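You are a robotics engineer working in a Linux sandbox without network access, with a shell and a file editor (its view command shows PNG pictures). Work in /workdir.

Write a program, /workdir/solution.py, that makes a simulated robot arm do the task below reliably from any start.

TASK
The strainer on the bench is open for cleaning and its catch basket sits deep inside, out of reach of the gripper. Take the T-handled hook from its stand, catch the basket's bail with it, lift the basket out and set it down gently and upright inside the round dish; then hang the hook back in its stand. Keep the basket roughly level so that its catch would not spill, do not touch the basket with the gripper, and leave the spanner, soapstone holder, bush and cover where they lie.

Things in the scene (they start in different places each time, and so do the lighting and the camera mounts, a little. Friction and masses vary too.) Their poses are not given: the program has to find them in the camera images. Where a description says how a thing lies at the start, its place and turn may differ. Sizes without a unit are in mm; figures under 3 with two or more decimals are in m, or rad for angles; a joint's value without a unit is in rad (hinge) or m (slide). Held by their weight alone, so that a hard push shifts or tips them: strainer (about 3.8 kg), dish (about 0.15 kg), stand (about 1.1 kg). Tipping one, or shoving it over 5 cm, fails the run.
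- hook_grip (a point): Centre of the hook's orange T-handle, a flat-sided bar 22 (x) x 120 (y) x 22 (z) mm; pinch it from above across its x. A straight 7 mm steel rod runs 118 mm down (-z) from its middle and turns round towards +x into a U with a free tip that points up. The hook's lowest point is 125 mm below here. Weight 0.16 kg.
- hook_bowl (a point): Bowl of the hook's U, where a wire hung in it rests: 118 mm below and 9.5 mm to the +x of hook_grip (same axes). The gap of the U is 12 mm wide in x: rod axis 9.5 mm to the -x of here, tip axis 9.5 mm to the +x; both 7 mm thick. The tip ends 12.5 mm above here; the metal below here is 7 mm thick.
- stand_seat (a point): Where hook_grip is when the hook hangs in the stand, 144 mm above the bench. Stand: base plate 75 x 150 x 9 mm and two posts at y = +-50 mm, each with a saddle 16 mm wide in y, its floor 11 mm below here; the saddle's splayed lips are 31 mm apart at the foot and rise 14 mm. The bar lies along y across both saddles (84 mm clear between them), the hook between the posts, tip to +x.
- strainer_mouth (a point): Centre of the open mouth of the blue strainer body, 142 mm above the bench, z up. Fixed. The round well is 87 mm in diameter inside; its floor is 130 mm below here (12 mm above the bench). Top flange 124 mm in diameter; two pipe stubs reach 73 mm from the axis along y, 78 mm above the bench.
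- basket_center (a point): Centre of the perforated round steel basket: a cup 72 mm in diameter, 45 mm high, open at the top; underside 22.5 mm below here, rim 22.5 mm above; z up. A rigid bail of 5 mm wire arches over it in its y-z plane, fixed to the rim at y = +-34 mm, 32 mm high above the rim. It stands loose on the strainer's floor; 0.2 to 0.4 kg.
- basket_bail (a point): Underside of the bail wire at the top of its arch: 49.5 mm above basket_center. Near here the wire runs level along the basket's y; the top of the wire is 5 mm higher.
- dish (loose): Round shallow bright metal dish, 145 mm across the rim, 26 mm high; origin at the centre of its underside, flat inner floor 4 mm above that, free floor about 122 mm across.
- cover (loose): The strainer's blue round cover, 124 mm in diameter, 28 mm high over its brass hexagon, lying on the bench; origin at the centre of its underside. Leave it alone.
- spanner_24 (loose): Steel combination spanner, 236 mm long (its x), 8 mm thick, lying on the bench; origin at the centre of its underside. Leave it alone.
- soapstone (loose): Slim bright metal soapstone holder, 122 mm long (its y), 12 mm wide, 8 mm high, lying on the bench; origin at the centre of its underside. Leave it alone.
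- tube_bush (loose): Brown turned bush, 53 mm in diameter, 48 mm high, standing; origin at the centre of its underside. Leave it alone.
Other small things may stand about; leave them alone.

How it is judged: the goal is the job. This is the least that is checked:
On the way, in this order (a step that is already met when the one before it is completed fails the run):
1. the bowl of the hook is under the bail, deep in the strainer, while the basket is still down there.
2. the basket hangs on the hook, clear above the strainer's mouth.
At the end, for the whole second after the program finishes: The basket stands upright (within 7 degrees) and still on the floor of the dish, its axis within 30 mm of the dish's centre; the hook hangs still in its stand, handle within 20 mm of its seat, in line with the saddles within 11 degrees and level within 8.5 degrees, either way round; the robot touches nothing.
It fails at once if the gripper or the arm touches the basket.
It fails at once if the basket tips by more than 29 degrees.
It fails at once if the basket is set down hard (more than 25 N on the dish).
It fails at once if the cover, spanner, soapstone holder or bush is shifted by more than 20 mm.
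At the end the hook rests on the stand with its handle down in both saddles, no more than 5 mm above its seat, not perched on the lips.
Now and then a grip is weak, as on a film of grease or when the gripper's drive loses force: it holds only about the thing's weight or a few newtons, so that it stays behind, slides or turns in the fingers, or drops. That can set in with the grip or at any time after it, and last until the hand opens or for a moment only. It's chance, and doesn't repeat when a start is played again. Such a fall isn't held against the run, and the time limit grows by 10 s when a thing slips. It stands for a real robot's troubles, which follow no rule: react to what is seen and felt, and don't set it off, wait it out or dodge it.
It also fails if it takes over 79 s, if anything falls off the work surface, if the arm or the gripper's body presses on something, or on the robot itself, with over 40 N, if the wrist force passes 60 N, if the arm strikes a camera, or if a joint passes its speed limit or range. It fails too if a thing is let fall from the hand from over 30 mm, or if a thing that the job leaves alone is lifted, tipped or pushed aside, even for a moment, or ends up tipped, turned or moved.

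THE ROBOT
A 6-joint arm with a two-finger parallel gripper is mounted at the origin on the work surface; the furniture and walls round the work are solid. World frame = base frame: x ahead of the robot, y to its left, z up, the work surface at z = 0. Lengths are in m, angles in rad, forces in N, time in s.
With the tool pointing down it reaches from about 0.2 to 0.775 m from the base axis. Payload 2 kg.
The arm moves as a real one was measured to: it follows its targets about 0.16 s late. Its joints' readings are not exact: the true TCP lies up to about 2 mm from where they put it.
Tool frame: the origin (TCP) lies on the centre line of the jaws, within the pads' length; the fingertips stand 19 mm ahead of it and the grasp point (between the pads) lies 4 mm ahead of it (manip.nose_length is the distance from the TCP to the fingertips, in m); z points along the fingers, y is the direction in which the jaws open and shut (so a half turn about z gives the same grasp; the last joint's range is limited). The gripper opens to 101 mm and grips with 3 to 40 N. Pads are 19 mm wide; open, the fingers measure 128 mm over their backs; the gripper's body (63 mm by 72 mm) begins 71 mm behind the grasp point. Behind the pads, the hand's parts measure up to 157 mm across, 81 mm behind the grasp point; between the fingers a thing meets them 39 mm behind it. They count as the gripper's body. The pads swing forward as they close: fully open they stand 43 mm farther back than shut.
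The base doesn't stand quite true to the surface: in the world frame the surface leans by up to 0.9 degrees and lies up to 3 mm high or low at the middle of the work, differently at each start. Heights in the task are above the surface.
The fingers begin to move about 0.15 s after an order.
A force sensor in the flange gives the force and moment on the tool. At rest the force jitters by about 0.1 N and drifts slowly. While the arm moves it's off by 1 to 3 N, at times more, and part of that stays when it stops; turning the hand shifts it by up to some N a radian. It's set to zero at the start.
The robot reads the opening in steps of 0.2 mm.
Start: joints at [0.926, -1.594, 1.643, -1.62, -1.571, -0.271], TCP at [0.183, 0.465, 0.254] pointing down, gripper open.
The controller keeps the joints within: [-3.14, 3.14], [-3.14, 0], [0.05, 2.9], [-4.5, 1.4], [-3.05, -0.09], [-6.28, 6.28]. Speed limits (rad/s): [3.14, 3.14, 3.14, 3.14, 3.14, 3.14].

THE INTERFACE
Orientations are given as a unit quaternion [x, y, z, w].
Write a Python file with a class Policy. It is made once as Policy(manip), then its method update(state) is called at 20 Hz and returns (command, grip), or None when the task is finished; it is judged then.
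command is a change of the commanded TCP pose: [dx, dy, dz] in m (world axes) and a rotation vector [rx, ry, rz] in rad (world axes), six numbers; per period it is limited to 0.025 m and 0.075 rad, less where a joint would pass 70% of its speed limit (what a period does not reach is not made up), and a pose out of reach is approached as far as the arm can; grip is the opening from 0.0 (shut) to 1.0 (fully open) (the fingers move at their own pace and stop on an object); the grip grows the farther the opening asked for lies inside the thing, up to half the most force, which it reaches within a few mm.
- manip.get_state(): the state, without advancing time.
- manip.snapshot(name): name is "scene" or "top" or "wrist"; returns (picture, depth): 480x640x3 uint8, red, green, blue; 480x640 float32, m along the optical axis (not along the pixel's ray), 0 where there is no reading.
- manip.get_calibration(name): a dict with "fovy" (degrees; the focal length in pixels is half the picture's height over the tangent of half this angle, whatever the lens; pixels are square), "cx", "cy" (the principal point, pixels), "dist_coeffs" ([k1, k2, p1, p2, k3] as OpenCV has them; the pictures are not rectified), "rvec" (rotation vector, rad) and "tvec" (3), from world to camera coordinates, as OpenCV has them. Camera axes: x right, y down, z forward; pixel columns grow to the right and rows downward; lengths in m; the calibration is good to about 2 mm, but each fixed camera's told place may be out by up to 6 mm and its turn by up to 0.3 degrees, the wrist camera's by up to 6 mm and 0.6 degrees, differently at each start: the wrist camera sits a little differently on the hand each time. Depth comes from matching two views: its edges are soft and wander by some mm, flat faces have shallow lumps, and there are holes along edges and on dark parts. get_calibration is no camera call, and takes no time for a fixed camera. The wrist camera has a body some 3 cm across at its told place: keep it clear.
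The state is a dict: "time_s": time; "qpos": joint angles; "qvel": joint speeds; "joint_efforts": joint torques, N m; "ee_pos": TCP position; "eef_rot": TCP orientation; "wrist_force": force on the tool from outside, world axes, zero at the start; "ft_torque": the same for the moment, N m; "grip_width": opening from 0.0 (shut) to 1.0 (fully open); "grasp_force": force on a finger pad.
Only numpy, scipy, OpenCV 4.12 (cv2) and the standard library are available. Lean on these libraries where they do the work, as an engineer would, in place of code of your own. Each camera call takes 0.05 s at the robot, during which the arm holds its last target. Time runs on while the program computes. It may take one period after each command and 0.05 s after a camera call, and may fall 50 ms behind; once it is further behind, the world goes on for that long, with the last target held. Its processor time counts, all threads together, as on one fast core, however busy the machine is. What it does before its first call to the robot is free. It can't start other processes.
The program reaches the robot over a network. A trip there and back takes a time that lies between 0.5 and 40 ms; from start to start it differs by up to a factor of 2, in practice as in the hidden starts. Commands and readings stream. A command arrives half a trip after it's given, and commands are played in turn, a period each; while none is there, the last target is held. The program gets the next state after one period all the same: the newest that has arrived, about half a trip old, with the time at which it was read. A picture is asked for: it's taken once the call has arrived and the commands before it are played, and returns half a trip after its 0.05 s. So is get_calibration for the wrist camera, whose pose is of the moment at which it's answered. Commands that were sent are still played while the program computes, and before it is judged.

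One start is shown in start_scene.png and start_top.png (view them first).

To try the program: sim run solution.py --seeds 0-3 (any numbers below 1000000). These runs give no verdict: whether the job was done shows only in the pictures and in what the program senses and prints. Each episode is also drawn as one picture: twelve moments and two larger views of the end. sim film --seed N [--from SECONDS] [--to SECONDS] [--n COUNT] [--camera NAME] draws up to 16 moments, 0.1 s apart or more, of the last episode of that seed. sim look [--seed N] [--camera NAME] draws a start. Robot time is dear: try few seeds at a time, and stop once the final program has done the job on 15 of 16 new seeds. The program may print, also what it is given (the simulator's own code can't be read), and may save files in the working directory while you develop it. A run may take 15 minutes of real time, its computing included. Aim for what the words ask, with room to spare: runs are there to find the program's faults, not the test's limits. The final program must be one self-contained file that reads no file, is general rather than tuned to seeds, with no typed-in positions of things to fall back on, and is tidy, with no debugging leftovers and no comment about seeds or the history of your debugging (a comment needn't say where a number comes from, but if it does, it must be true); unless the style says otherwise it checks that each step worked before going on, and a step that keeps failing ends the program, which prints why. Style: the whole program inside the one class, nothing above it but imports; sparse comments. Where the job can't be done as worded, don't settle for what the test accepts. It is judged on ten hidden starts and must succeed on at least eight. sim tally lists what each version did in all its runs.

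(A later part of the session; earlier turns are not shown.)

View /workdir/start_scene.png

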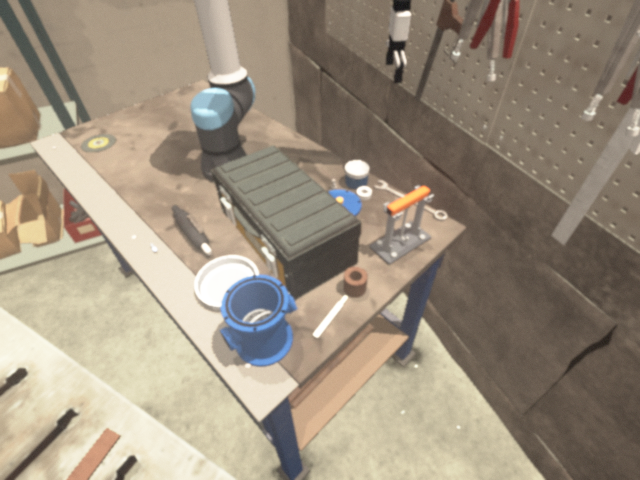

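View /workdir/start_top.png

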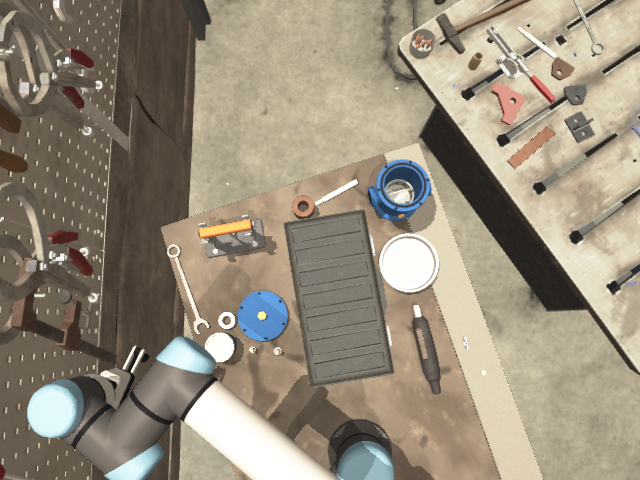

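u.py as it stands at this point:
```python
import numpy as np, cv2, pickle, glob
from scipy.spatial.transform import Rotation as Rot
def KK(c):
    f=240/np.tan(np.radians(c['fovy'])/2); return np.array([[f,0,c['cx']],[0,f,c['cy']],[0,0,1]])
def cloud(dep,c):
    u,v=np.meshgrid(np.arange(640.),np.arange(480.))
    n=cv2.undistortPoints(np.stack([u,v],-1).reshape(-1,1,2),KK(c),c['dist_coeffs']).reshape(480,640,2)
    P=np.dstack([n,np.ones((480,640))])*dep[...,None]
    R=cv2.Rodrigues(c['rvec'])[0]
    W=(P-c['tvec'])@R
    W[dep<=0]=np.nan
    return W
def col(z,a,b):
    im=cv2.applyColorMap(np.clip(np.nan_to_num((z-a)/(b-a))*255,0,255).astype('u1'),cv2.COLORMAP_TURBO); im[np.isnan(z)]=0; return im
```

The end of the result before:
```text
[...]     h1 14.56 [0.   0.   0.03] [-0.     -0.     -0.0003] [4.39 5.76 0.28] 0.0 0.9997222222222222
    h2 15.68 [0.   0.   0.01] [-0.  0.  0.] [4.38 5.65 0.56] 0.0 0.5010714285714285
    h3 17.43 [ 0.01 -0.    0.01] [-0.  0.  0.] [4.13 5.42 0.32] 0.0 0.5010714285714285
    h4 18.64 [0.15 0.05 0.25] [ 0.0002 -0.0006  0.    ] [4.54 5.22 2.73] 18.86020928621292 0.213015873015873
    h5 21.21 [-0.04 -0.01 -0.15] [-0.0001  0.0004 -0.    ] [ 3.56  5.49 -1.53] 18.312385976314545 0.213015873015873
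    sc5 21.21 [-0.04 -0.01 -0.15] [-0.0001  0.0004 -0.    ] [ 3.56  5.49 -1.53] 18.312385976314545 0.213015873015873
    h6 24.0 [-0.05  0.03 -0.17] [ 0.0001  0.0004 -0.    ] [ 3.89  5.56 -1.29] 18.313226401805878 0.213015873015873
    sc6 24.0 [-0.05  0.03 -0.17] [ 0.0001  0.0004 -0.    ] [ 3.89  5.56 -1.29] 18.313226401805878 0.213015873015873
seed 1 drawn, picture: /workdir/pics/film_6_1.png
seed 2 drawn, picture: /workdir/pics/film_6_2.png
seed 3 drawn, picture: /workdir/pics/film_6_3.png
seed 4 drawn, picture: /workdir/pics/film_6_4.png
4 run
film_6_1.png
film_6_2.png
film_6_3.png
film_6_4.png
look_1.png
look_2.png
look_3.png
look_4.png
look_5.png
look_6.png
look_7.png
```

```bash
cd /workdir; sim film --seed 2 --from 3.0 --to 3.8 --n 6 --camera top;  sim film --seed 2 --from 3.0 --to 3.8 --n 6 --camera scene; ls pics
```

View /workdir/pics/film_6_2.png

```text
picture: /workdir/pics/part_0_2.png
picture: /workdir/pics/part_1_2.png
film_6_1.png
film_6_2.png
film_6_3.png
film_6_4.png
look_1.png
look_2.png
look_3.png
look_4.png
look_5.png
look_6.png
look_7.png
part_0_2.png
part_1_2.png
```

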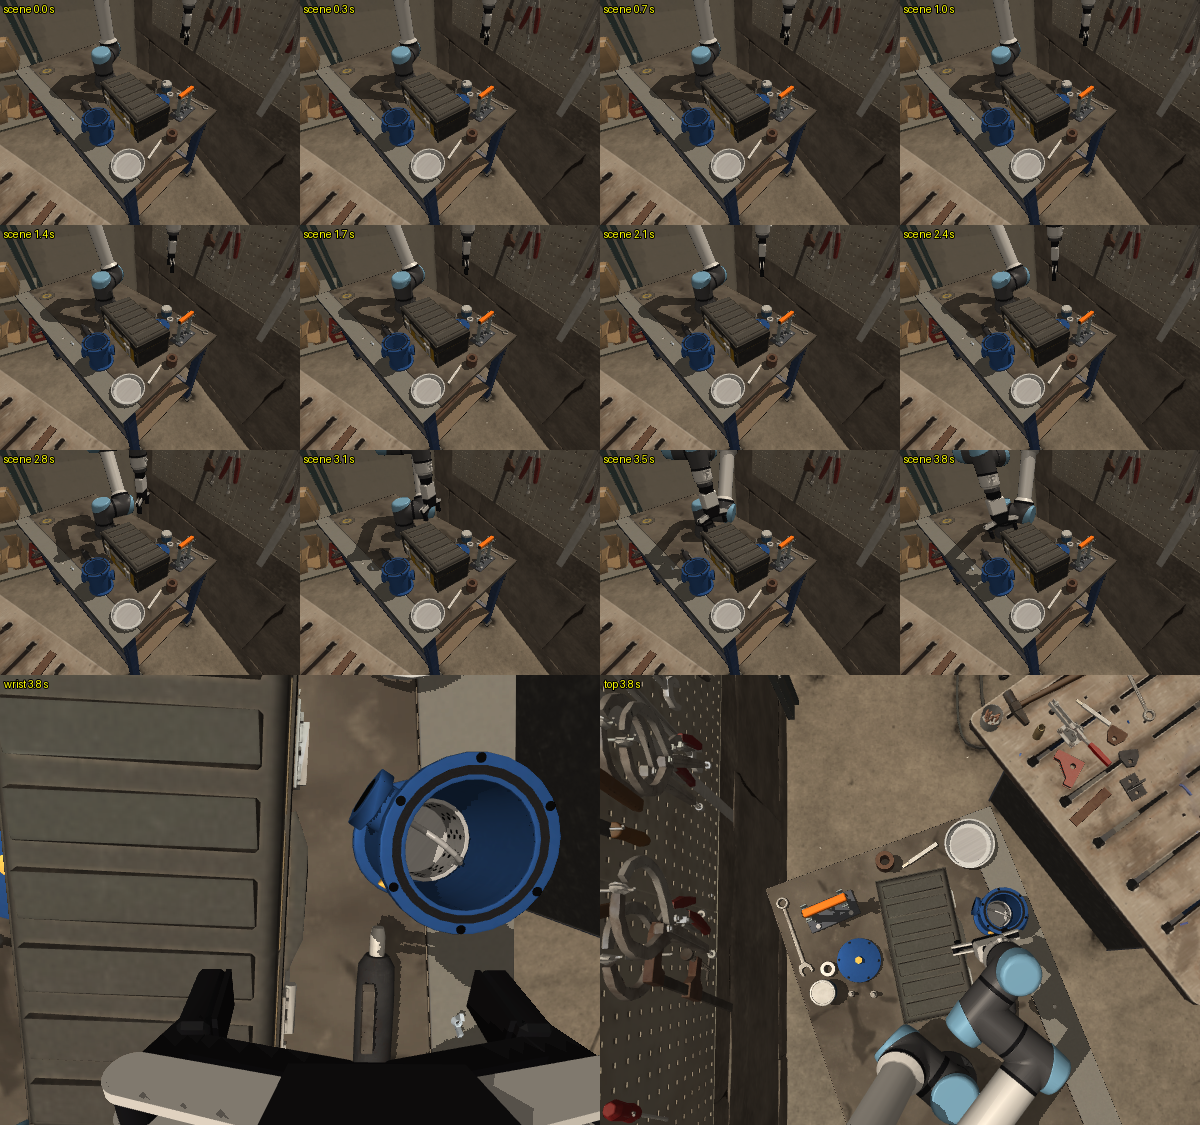

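```bash
cd /workdir; cat > k.py <<'E'
from u import *
np.set_printoptions(precision=4,suppress=True,linewidth=150)
def fk(q):
    T=np.diag([-1.,-1,1,1]);L=[]
    for qi,d,a,al in zip(q,[.1625,0,0,.1333,.0997,.0996],[0,-.425,-.3922,0,0,0],[np.pi/2,0,0,np.pi/2,-np.pi/2,0]):
        c,s,ca,sa=np.cos(qi),np.sin(qi),np.cos(al),np.sin(al)
        T=T@np.array([[c,-s*ca,s*sa,a*c],[s,c*ca,-c*sa,a*s],[0,sa,ca,d],[0,0,0,1]]);L.append(T)
    return L
o=pickle.load(open(sorted(glob.glob('d/b_*'))[0],'rb'))
for k in ('w0','s0','s1','s2','h6'):
    st=o[k][2];T=fk(st['qpos'])[-1];print(k,st['qpos'],T[:3,:3].T@(st['ee_pos']-T[:3,3]))
L=(T[:3,:3].T@(st['ee_pos']-T[:3,3]))[2]+.0996
ori=lambda y,t:Rot.from_euler('ZXY',[y,np.pi,t])
for S in ([.448,-.1456],[.4436,-.1396]):
  p0=np.array([.1826,.3355,.254]);p=np.r_[S,.39]+[.02,0,0]-ori(0,.3).apply([.0964,-.0206,-.1538])
  n=int(np.ceil(1.6*np.linalg.norm(p-p0)/.3*20));print(n)
  for i in range(n//2,n+1,2):
    a=.5-.5*np.cos(np.pi*i/n);q=p0+a*(p-p0);w=q-ori(1.197*(1-a),.3*a).apply([0,0,L])
    print(i,round(.65+.1+.7+i*.05+.16,2),q,np.arctan2(w[1],w[0])-np.arcsin(.1333/np.hypot(*w[:2])))
lg=o['log'];print([(round(a['time_s'],2),round(a['ee_pos'][1],3),round(b[1],3)) for a,b in lg[8:45]])
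for j,f in enumerate(sorted(glob.glob('d/b_*'))):
  o=pickle.load(open(f,'rb'))
  ks=['s0','s1','s2','h0','h1','h2','h4','h5','h6']
  I=[o[k][0][0][...,::-1] for k in ks]
  cv2.imwrite(f'm{j}.png',np.vstack([np.hstack(I[i:i+3]) for i in (0,3,6)]))
  I=[col(cloud(o[k][0][1],o[k][1])[...,2],0,.25 if k not in('h5','h6') else .4) for k in ks]
  cv2.imwrite(f'md{j}.png',np.vstack([np.hstack(I[i:i+3]) for i in (0,3,6)]))
E
python3 k.py
```

View /workdir/m0.png

View /workdir/md0.png

View /workdir/m1.png

```text
w0 [ 0.9257 -1.5939  1.6434 -1.6203 -1.5708 -0.2713] [-0.0006 -0.0003  0.2144]
s0 [-0.4784 -1.5656  1.822  -2.0953 -1.4343 -0.46  ] [-0.0006 -0.0006  0.2144]
s1 [-0.2889 -1.3828  1.4588 -1.6469 -1.5708  1.2819] [-0.0003  0.0006  0.2144]
s2 [-0.2676 -1.005   0.9492 -1.2251 -1.649   2.8854] [0.0007 0.0001 0.2144]
h6 [-0.3533 -1.3079  1.1258 -1.3883 -1.5708  0.9529] [-0.0005  0.0005  0.2144]
60
30 3.11 [0.302  0.0847 0.2343] -0.2996016577058519
32 3.21 [0.3145 0.0584 0.2322] -0.3946223219391589
34 3.31 [0.3268 0.0325 0.2302] -0.4788891638354597
36 3.41 [0.3389 0.0071 0.2282] -0.5516383044611547
38 3.51 [ 0.3505 -0.0174  0.2263] -0.6131111662870549
40 3.61 [ 0.3617 -0.0408  0.2244] -0.6641902866431422
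42 3.71 [ 0.3721 -0.0628  0.2227] -0.7060666032570231
44 3.81 [ 0.3819 -0.0832  0.2211] -0.7400040312449154
46 3.91 [ 0.3907 -0.1018  0.2196] -0.767201326251916
48 4.01 [ 0.3986 -0.1183  0.2183] -0.7887245740367121
50 4.11 [ 0.4054 -0.1326  0.2172] -0.8054822129320103
52 4.21 [ 0.411  -0.1445  0.2163] -0.8182221061680661
54 4.31 [ 0.4155 -0.1539  0.2155] -0.8275381919884284
56 4.41 [ 0.4187 -0.1607  0.215 ] -0.8338799622100335
58 4.51 [ 0.4207 -0.1648  0.2147] -0.8375614400799025
60 4.61 [ 0.4214 -0.1662  0.2146] -0.8387681482598551
59
29 3.06 [0.2967 0.0942 0.2348] -0.2643186215070577
31 3.16 [0.3091 0.0679 0.2327] -0.36377196135109097
33 3.26 [0.3215 0.0417 0.2306] -0.45278365377902197
35 3.36 [0.3336 0.0161 0.2286] -0.5301299188097038
37 3.46 [ 0.3453 -0.0087  0.2266] -0.5957488841966573
39 3.56 [ 0.3566 -0.0324  0.2247] -0.6503789108336266
41 3.66 [ 0.3671 -0.0548  0.223 ] -0.6951845024030444
43 3.76 [ 0.3769 -0.0756  0.2213] -0.7314720438539191
45 3.86 [ 0.3859 -0.0945  0.2198] -0.7605138271554744
47 3.96 [ 0.3938 -0.1113  0.2185] -0.7834570293181925
49 4.06 [ 0.4007 -0.1259  0.2173] -0.8012863056229571
51 4.16 [ 0.4065 -0.1381  0.2163] -0.8148152813216609
53 4.26 [ 0.411  -0.1477  0.2156] -0.8246912736592052
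55 4.36 [ 0.4143 -0.1546  0.215 ] -0.8314045410995472
57 4.46 [ 0.4163 -0.1588  0.2147] -0.8352976714291621
59 4.56 [ 0.417  -0.1602  0.2146] -0.8365730698008393
[(0.59, np.float64(0.465), np.float64(0.465)), (0.64, np.float64(0.465), np.float64(0.465)), (0.81, np.float64(0.465), np.float64(0.464)), (0.86, np.float64(0.465), np.float64(0.459)), (0.91, np.float64(0.465), np.float64(0.451)), (0.96, np.float64(0.463), np.float64(0.441)), (1.01, np.float64(0.459), np.float64(0.429)), (1.06, np.float64(0.453), np.float64(0.415)), (1.11, np.float64(0.444), np.float64(0.4)), (1.16, np.float64(0.434), np.float64(0.386)), (1.21, np.float64(0.422), np.float64(0.372)), (1.26, np.float64(0.408), np.float64(0.36)), (1.31, np.float64(0.395), np.float64(0.35)), (1.36, np.float64(0.382), np.float64(0.342)), (1.41, np.float64(0.37), np.float64(0.337)), (1.46, np.float64(0.359), np.float64(0.335)), (1.51, np.float64(0.35), np.float64(0.335)), (1.56, np.float64(0.344), np.float64(0.334)), (1.61, np.float64(0.34), np.float64(0.333)), (1.66, np.float64(0.338), np.float64(0.331)), (1.71, np.float64(0.336), np.float64(0.329)), (1.76, np.float64(0.334), np.float64(0.326)), (1.81, np.float64(0.332), np.float64(0.323)), (1.86, np.float64(0.33), np.float64(0.319)), (1.91, np.float64(0.327), np.float64(0.315)), (1.96, np.float64(0.324), np.float64(0.31)), (2.01, np.float64(0.321), np.float64(0.304)), (2.06, np.float64(0.317), np.float64(0.299)), (2.11, np.float64(0.312), np.float64(0.293)), (2.16, np.float64(0.307), np.float64(0.286)), (2.21, np.float64(0.302), np.float64(0.279)), (2.26, np.float64(0.296), np.float64(0.272)), (2.31, np.float64(0.29), np.float64(0.264)), (2.36, np.float64(0.283), np.float64(0.256)), (2.41, np.float64(0.276), np.float64(0.247)), (2.46, np.float64(0.269), np.float64(0.238)), (2.51, np.float64(0.261), np.float64(0.229))]
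```

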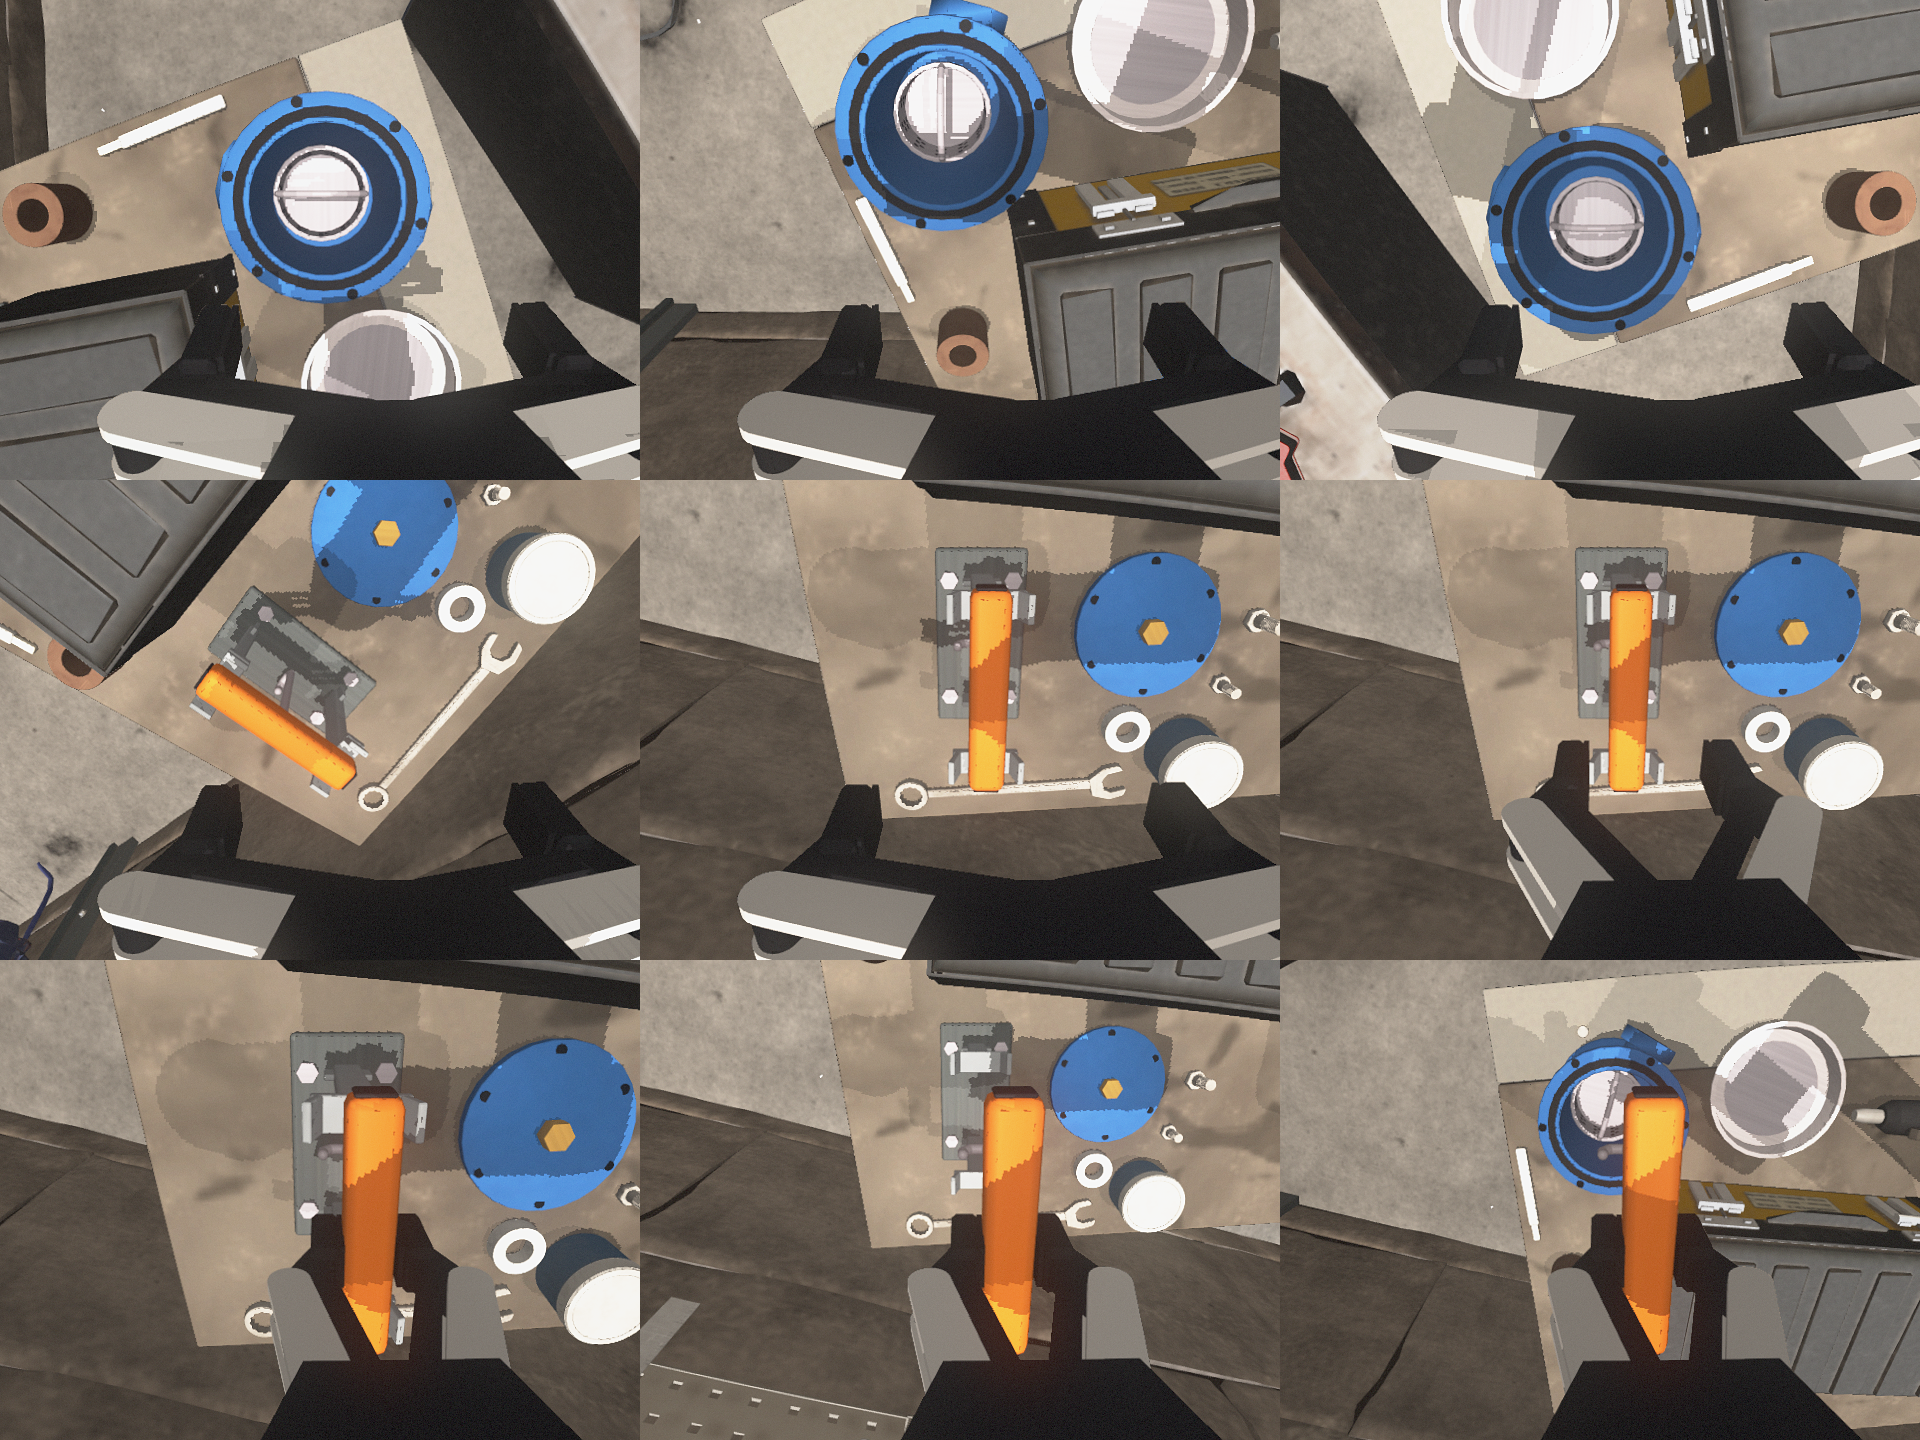

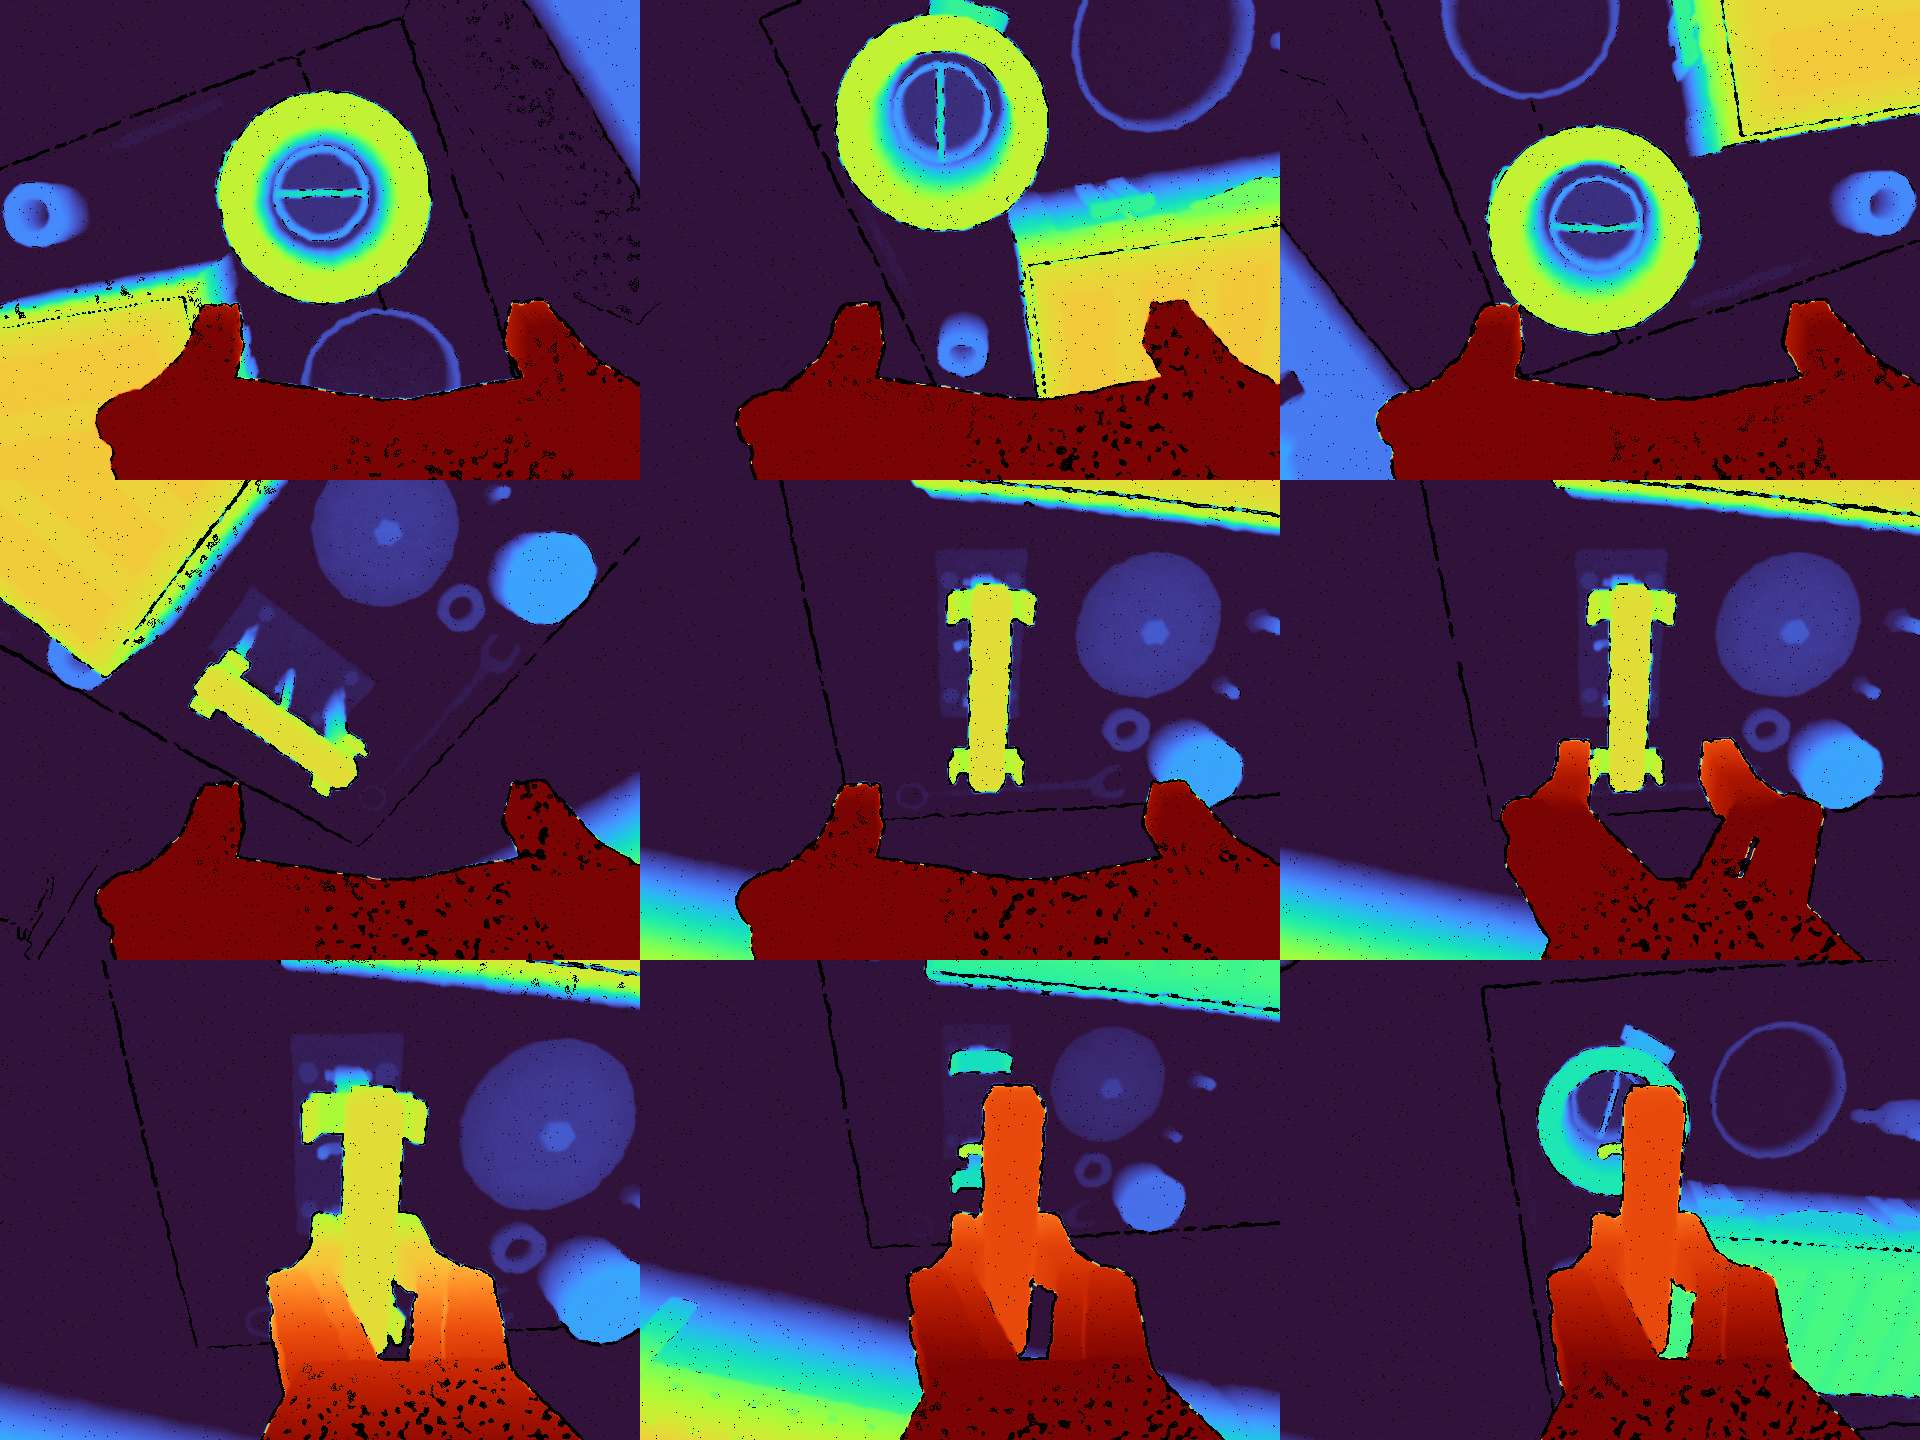

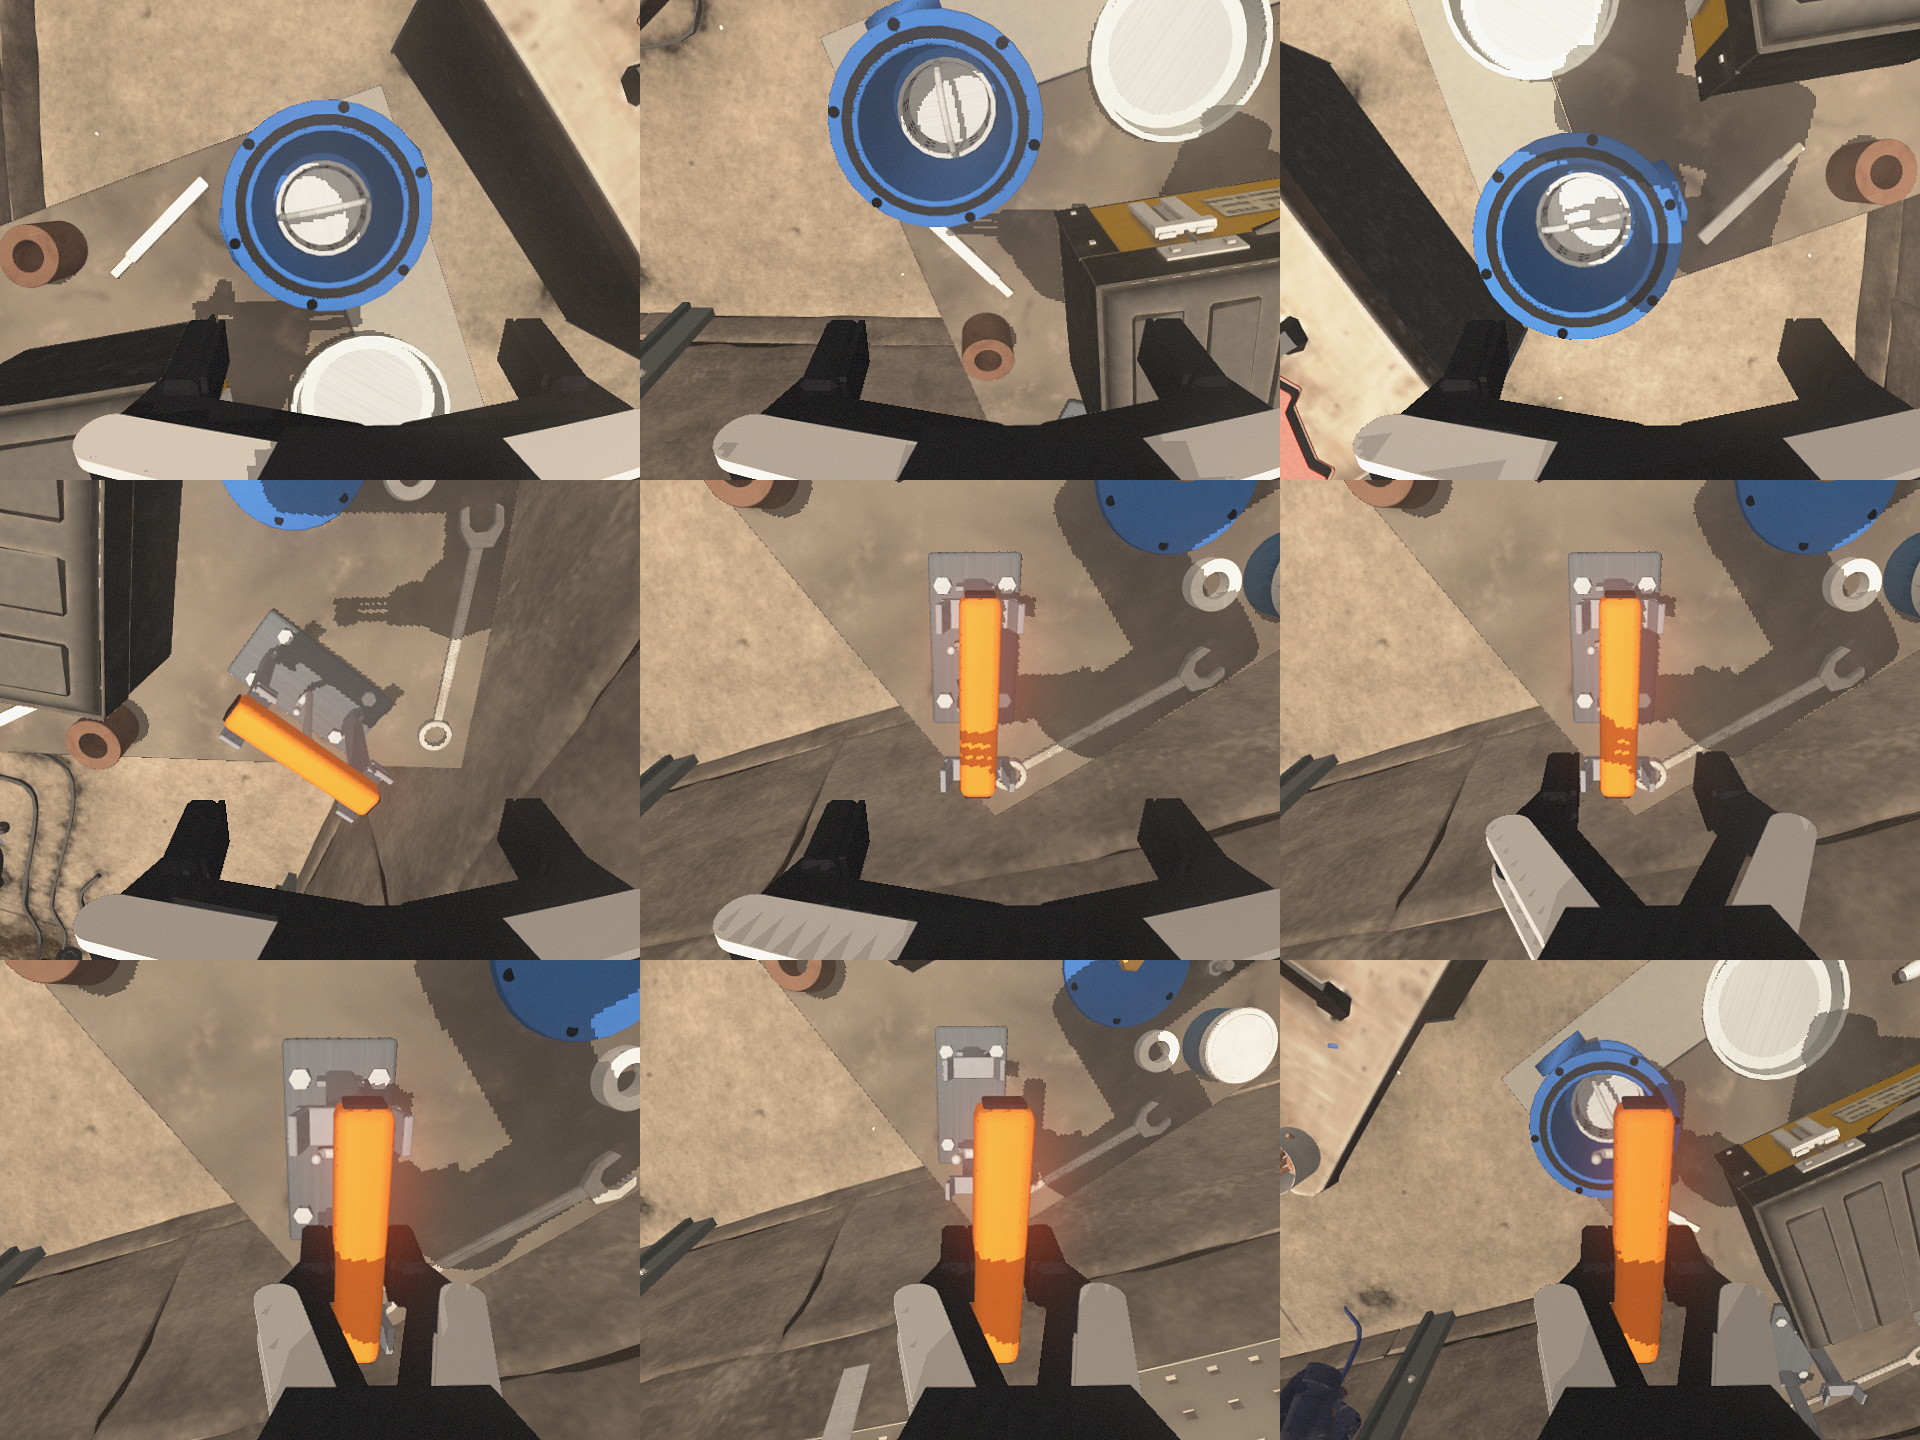

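```bash
cd /workdir; cat > p.py <<'E'
from u import *
from scipy.optimize import least_squares
np.set_printoptions(precision=2,suppress=True,linewidth=170)
def circ(P,c,r=None):
    f=lambda x:np.linalg.norm(P[:,:2]-x[:2],axis=1)-(x[2] if r is None else r)
    return least_squares(f,np.r_[c[:2],.05],loss='cauchy',f_scale=.003).x
def plane(P):
    k=np.ones(len(P),bool);A=np.c_[P[:,:2],np.ones(len(P))];x=np.array([0,0,np.median(P[:,2])])
    for t in (.008,.004,.002,.002):
        k=abs(A@x-P[:,2])<t;x=np.linalg.lstsq(A[k],P[k,2],rcond=None)[0]
    return x
def handle(im,W):
    h=cv2.cvtColor(im,cv2.COLOR_RGB2HSV);m=(h[...,0]>4)&(h[...,0]<28)&(h[...,1]>150)&(h[...,2]>110)&(W[...,2]>.1)
    P=W[m];z=np.percentile(P[:,2],70);P=P[abs(P[:,2]-z)<.004]
    c=P.mean(0);V=np.linalg.svd(P[:,:2]-c[:2],full_matrices=False)[2];q=(P[:,:2]-c[:2])@V.T
    lo,hi=np.percentile(q,[1,99],axis=0);return np.r_[c[:2]+(lo+hi)/2@V,np.median(P[:,2])],np.degrees(np.arctan2(V[0,1],V[0,0]))%180,hi-lo,P
for f in sorted(glob.glob('d/b_*')):
    o=pickle.load(open(f,'rb'));S=o['S'];print(S*1e3,o['H']*1e3)
    for k in ['top','scene','s0','s1','s2','h6','h0','h1','h3']:
        (im,d),c,st=o[k];W=cloud(d,c)
        B=W[(abs(W[...,2])<.02)&(W[...,1]<.45)&(W[...,1]>-.15)&(W[...,0]>.2)];x=plane(B[::7]);print(k,'bench',x[:2]*1e3,(x@[*S[:2],1])*1e3,x@[*o['H'][:2],1]*1e3)
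        if k[0]=='s' and k!='scene' or k=='h6':
            r=np.linalg.norm(W[...,:2]-S[:2],axis=2);blue=im[...,2].astype(int)-im[...,0]>25
            F=(r<.075)&(abs(W[...,2]-.142)<.012);x=plane(W[F]);z=x@[*S[:2],1]
            F&=abs(W[...,2]-z)<.003
            g=circ(W[F&~blue],S);a=circ(W[F],S)
            r=np.linalg.norm(W[...,:2]-g[:2],axis=2);h=W[...,2]-z+.142
            rim=circ(W[(r<.043)&~blue&(abs(h-.055)<.005)],g)
            b=W[(np.linalg.norm(W[...,:2]-rim[:2],axis=2)<.028)&~blue&(h>.07)&(h<.1)];m=b.mean(0);V=np.linalg.svd(b[:,:2]-m[:2],full_matrices=False)[2]
            q=(b[:,:2]-rim[:2])@V.T
            print('   flange',x[:2]*1e3,z*1e3,'gasket',g*1e3,a*1e3,'rim',rim*1e3,'bail',np.degrees(np.arctan2(V[0,1],V[0,0]))%180,'off',q[:,1].mean()*V[1]*1e3,q[:,1].std()*1e3,[round((np.percentile(b[abs(abs(q[:,0])-t)<.002,2],70)-z+.142)*1e3,1) for t in (0,.005,.01,.015,.02,.025)])
        if k in('h0','h1','top'):
            a=handle(im,W);print('   handle',a[0]*1e3,a[1],a[2]*1e3)
    for k in ['h4','h5','h6']:
        (im,d),c,st=o[k];W=cloud(d,c);T=(W-st['ee_pos'])@Rot.from_quat(st['eef_rot']).as_matrix()
        h=cv2.cvtColor(im,cv2.COLOR_RGB2HSV);m=(h[...,0]>4)&(h[...,0]<28)&(h[...,1]>150)&(h[...,2]>110)&(abs(T[...,2])<.04)
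        P=T[m];x=plane(P);Q=P[abs(P@[x[0],x[1],-1]+x[2])<.002]
        print(k,x*1e3,np.percentile(Q[:,0],99.5)*1e3,[np.percentile(Q[abs(Q[:,0]-t)<.005,1],[2,98])*1e3 for t in(-.02,0,.02,.04)])
        t=T[(abs(T[...,0])<.015)&(abs(T[...,1])<.035)&(abs(T[...,2]-.115)<.025)];top=t[t[:,2]<np.percentile(t[:,2],5)+.004];print('   tip',len(t),np.percentile(t,[3,50,97],axis=0).T.ravel()*1e3,top.mean(0)*1e3)
    (im,d),c,st=o['s1'];W=cloud(d,c);b=W[(W[...,2]>.155)&(W[...,2]<.2)&(np.linalg.norm(W[...,:2]-S[:2],axis=2)>.07)];print('box',np.percentile(b[:,2],[50,90,99])*1e3,np.percentile(np.linalg.norm(b[:,:2]-S[:2],axis=1),1))
E
python3 p.py
cat > cap3.py <<'E'
import pickle, time
class Policy:
    def __init__(s,m): s.m=m
    def update(s,st):
        o={n:(s.m.snapshot(n),s.m.get_calibration(n),st) for n in ('top','scene')}
        pickle.dump(o,open('/workdir/d/t_%d.pkl'%time.time_ns(),'wb'))
E
sim run cap3.py --seeds 10-25 | tail -1
```

```text
[605.45 -80.43 136.52] [460.53 284.37 148.78]
top bench [-11.35  -3.38] 3.206924524274314 3.618878502241664
   handle [456.45 284.5  140.39] 110.36870830557962 [97.82 20.87]
scene bench [-11.82  -3.25] 4.90384561275798 5.432308785273451
s0 bench [-20.75  -2.99] -4.111578969695915 -2.19533345182237
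   flange [-13.72   0.19] 137.77148005062224 gasket [616.84 -84.47  50.67] [617.11 -84.56  52.53] rim [618.9  -82.95  34.6 ] bail 90.91857653916477 off [0.86 0.01] 1.160229704787602 [np.float64(88.1), np.float64(87.8), np.float64(86.8), np.float64(85.4), np.float64(82.9), np.float64(79.4)]
s1 bench [-12.97   2.  ] -5.180950005395042 -2.5723383276632332
   flange [-9.9   1.44] 137.23826228094512 gasket [615.08 -83.47  50.67] [615.06 -84.43  52.69] rim [617.42 -81.83  34.93] bail 90.0537172293101 off [0.39 0.  ] 1.2246242116343211 [np.float64(88.3), np.float64(88.2), np.float64(87.2), np.float64(85.4), np.float64(83.0), np.float64(79.5)]
s2 bench [-13.9   -0.48] -4.474627838387886 -2.6338507308046624
   flange [-11.06   1.11] 137.7074365043548 gasket [613.54 -83.32  50.69] [612.95 -83.18  52.52] rim [615.36 -81.38  34.82] bail 90.02689125035371 off [0.7 0. ] 1.2945342298451643 [np.float64(87.7), np.float64(87.5), np.float64(87.2), np.float64(85.0), np.float64(82.9), np.float64(78.8)]
h6 bench [-12.36   3.12] -5.268167991969993 -2.338943711232697
   flange [-7.39  2.61] 137.0706620907872 gasket [614.39 -83.3   50.68] [613.75 -84.6   53.3 ] rim [616.85 -81.08  34.28] bail 90.00985399431512 off [-0.91 -0.  ] 3.1398237906318984 [np.float64(86.8), np.float64(86.6), np.float64(85.0), np.float64(84.0), np.float64(82.0), np.float64(78.2)]
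h0 bench [-11.29  -2.23] -5.186613038064014 -4.36615917585379
   handle [464.56 279.66 150.44] 105.41223358519234 [114.8   19.48]
h1 bench [-12.65   0.12] -6.250717550367735 -4.374578554765247
   handle [465.71 277.89 150.59] 105.0867302193627 [113.72  19.02]
h3 bench [-12.54   0.23] -6.157538731742511 -4.254826857019395
h4 [  5.24 -10.63  -1.56] 64.85671197603753 [array([-7.2 ,  9.57]), array([-9.25, 10.02]), array([-8.97,  9.57]), array([-9.19,  9.1 ])]
   tip 422 [ -9.29   6.92  13.57 -27.59 -13.01   9.74 111.26 127.39 139.38] [  5.59  -8.09 114.76]
h5 [  5.95 -18.51  -1.57] 64.97655950419983 [array([-7.19,  9.51]), array([-8.96,  9.91]), array([-8.91,  9.4 ]), array([-9.25,  9.06])]
   tip 197 [  1.55   7.42  10.05 -19.04 -12.83  -5.34 115.2  126.16 135.86] [  8.15 -15.42 116.05]
h6 [  6.18 -18.45  -1.55] 64.88814560267745 [array([-7.5,  9.2]), array([-8.98, 10.16]), array([-9.01,  9.54]), array([-9.07,  9.18])]
   tip 208 [  0.87   7.28   9.55 -19.67 -13.71  -5.54 115.35 125.68 136.01] [  7.68 -16.26 117.12]
box [159.06 160.83 170.84] 0.1167498629122706
[658.11 -93.93 131.51] [507.75 323.69 147.59]
top bench [-10.57   1.95] -2.4694543087697767 -0.06530936760230227
   handle [506.91 324.26 141.99] 72.8187276362903 [117.86  20.26]
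scene bench [-11.58   2.45] -6.074734713568175 -3.3094387780157795
s0 bench [-18.93   1.49] -4.461732760721183 -0.9923137216904
   flange [-19.25   9.05] 137.86242069715075 gasket [664.94 -99.41  50.69] [665.19 -99.39  52.52] rim [660.   -98.37  34.56] bail 101.04142561450983 off [0.58 0.11] 1.1726610372315862 [np.float64(88.2), np.float64(87.9), np.float64(86.6), np.float64(85.3), np.float64(82.7), np.float64(79.3)]
s1 bench [-16.12   4.01] -4.010914847999328 0.0899405042976342
   flange [-16.14   9.92] 138.54984754318392 gasket [671.35 -99.96  50.68] [ 671.12 -100.92   52.7 ] rim [666.58 -98.74  34.85] bail 101.904369459331 off [0.33 0.07] 1.244311820458844 [np.float64(87.9), np.float64(87.5), np.float64(86.9), np.float64(85.4), np.float64(82.9), np.float64(79.3)]
s2 bench [-14.2    2.14] -4.404958812158318 -1.3764730747685139
   flange [-17.24   8.38] 138.00695592182183 gasket [ 669.89 -106.42   50.66] [ 669.02 -106.07   52.39] rim [ 664.96 -104.72   34.8 ] bail 100.34252299522726 off [0.3  0.06] 1.113038119845466 [np.float64(88.1), np.float64(87.4), np.float64(86.6), np.float64(84.9), np.float64(82.5), np.float64(78.2)]
h6 bench [-14.47   3.27] -4.072063871701468 -0.5319983397128044
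   flange [-16.8   6.4] 138.44691067304294 gasket [ 670.18 -100.07   51.61] [ 669.97 -101.62   53.29] rim [667.29 -99.58  34.06] bail 97.63579663775715 off [0.49 0.07] 2.0632065960329826 [np.float64(87.3), np.float64(87.1), np.float64(86.1), np.float64(83.4), np.float64(80.8), np.float64(78.1)]
h0 bench [-15.61  -2.09] -3.498350584917412 -2.024453516303355
   handle [513.45 313.99 153.05] 73.73420948170171 [114.01  19.56]
h1 bench [-15.45  -0.08] -4.201915026481036 -1.9124412473399834
   handle [514.82 316.7  153.11] 73.60706075338592 [113.51  19.13]
h3 bench [-15.21   0.63] -4.283689412758706 -1.7353340127800425
h4 [-0.4  -6.88 -4.16] 61.61313598399118 [array([-12.74,   5.3 ]), array([-13.14,   5.95]), array([-12.64,   5.61]), array([-13.16,   5.1 ])]
   tip 407 [ -8.42   4.34  11.23 -29.17 -18.92  29.11 109.92 124.42 138.95] [  5.54 -16.32 111.86]
h5 [ -0.33 -14.57  -4.12] 61.6858168082866 [array([-12.86,   5.15]), array([-13.07,   6.  ]), array([-12.75,   5.41]), array([-13.01,   5.06])]
   tip 205 [ -1.81   4.8    8.65 -23.59 -17.7  -10.61 112.45 122.89 137.56] [  5.37 -18.45 113.36]
h6 [ -1.01 -12.94  -4.1 ] 61.72364340703117 [array([-12.81,   4.94]), array([-13.12,   5.95]), array([-12.72,   5.49]), array([-13.37,   5.12])]
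   tip 232 [ -5.2    4.85   7.43 -23.78 -17.71 -10.9  112.66 122.28 138.36] [  4.11 -18.65 113.69]
box [159.41 163.27 181.79] 0.15097528519907571
16 run
```

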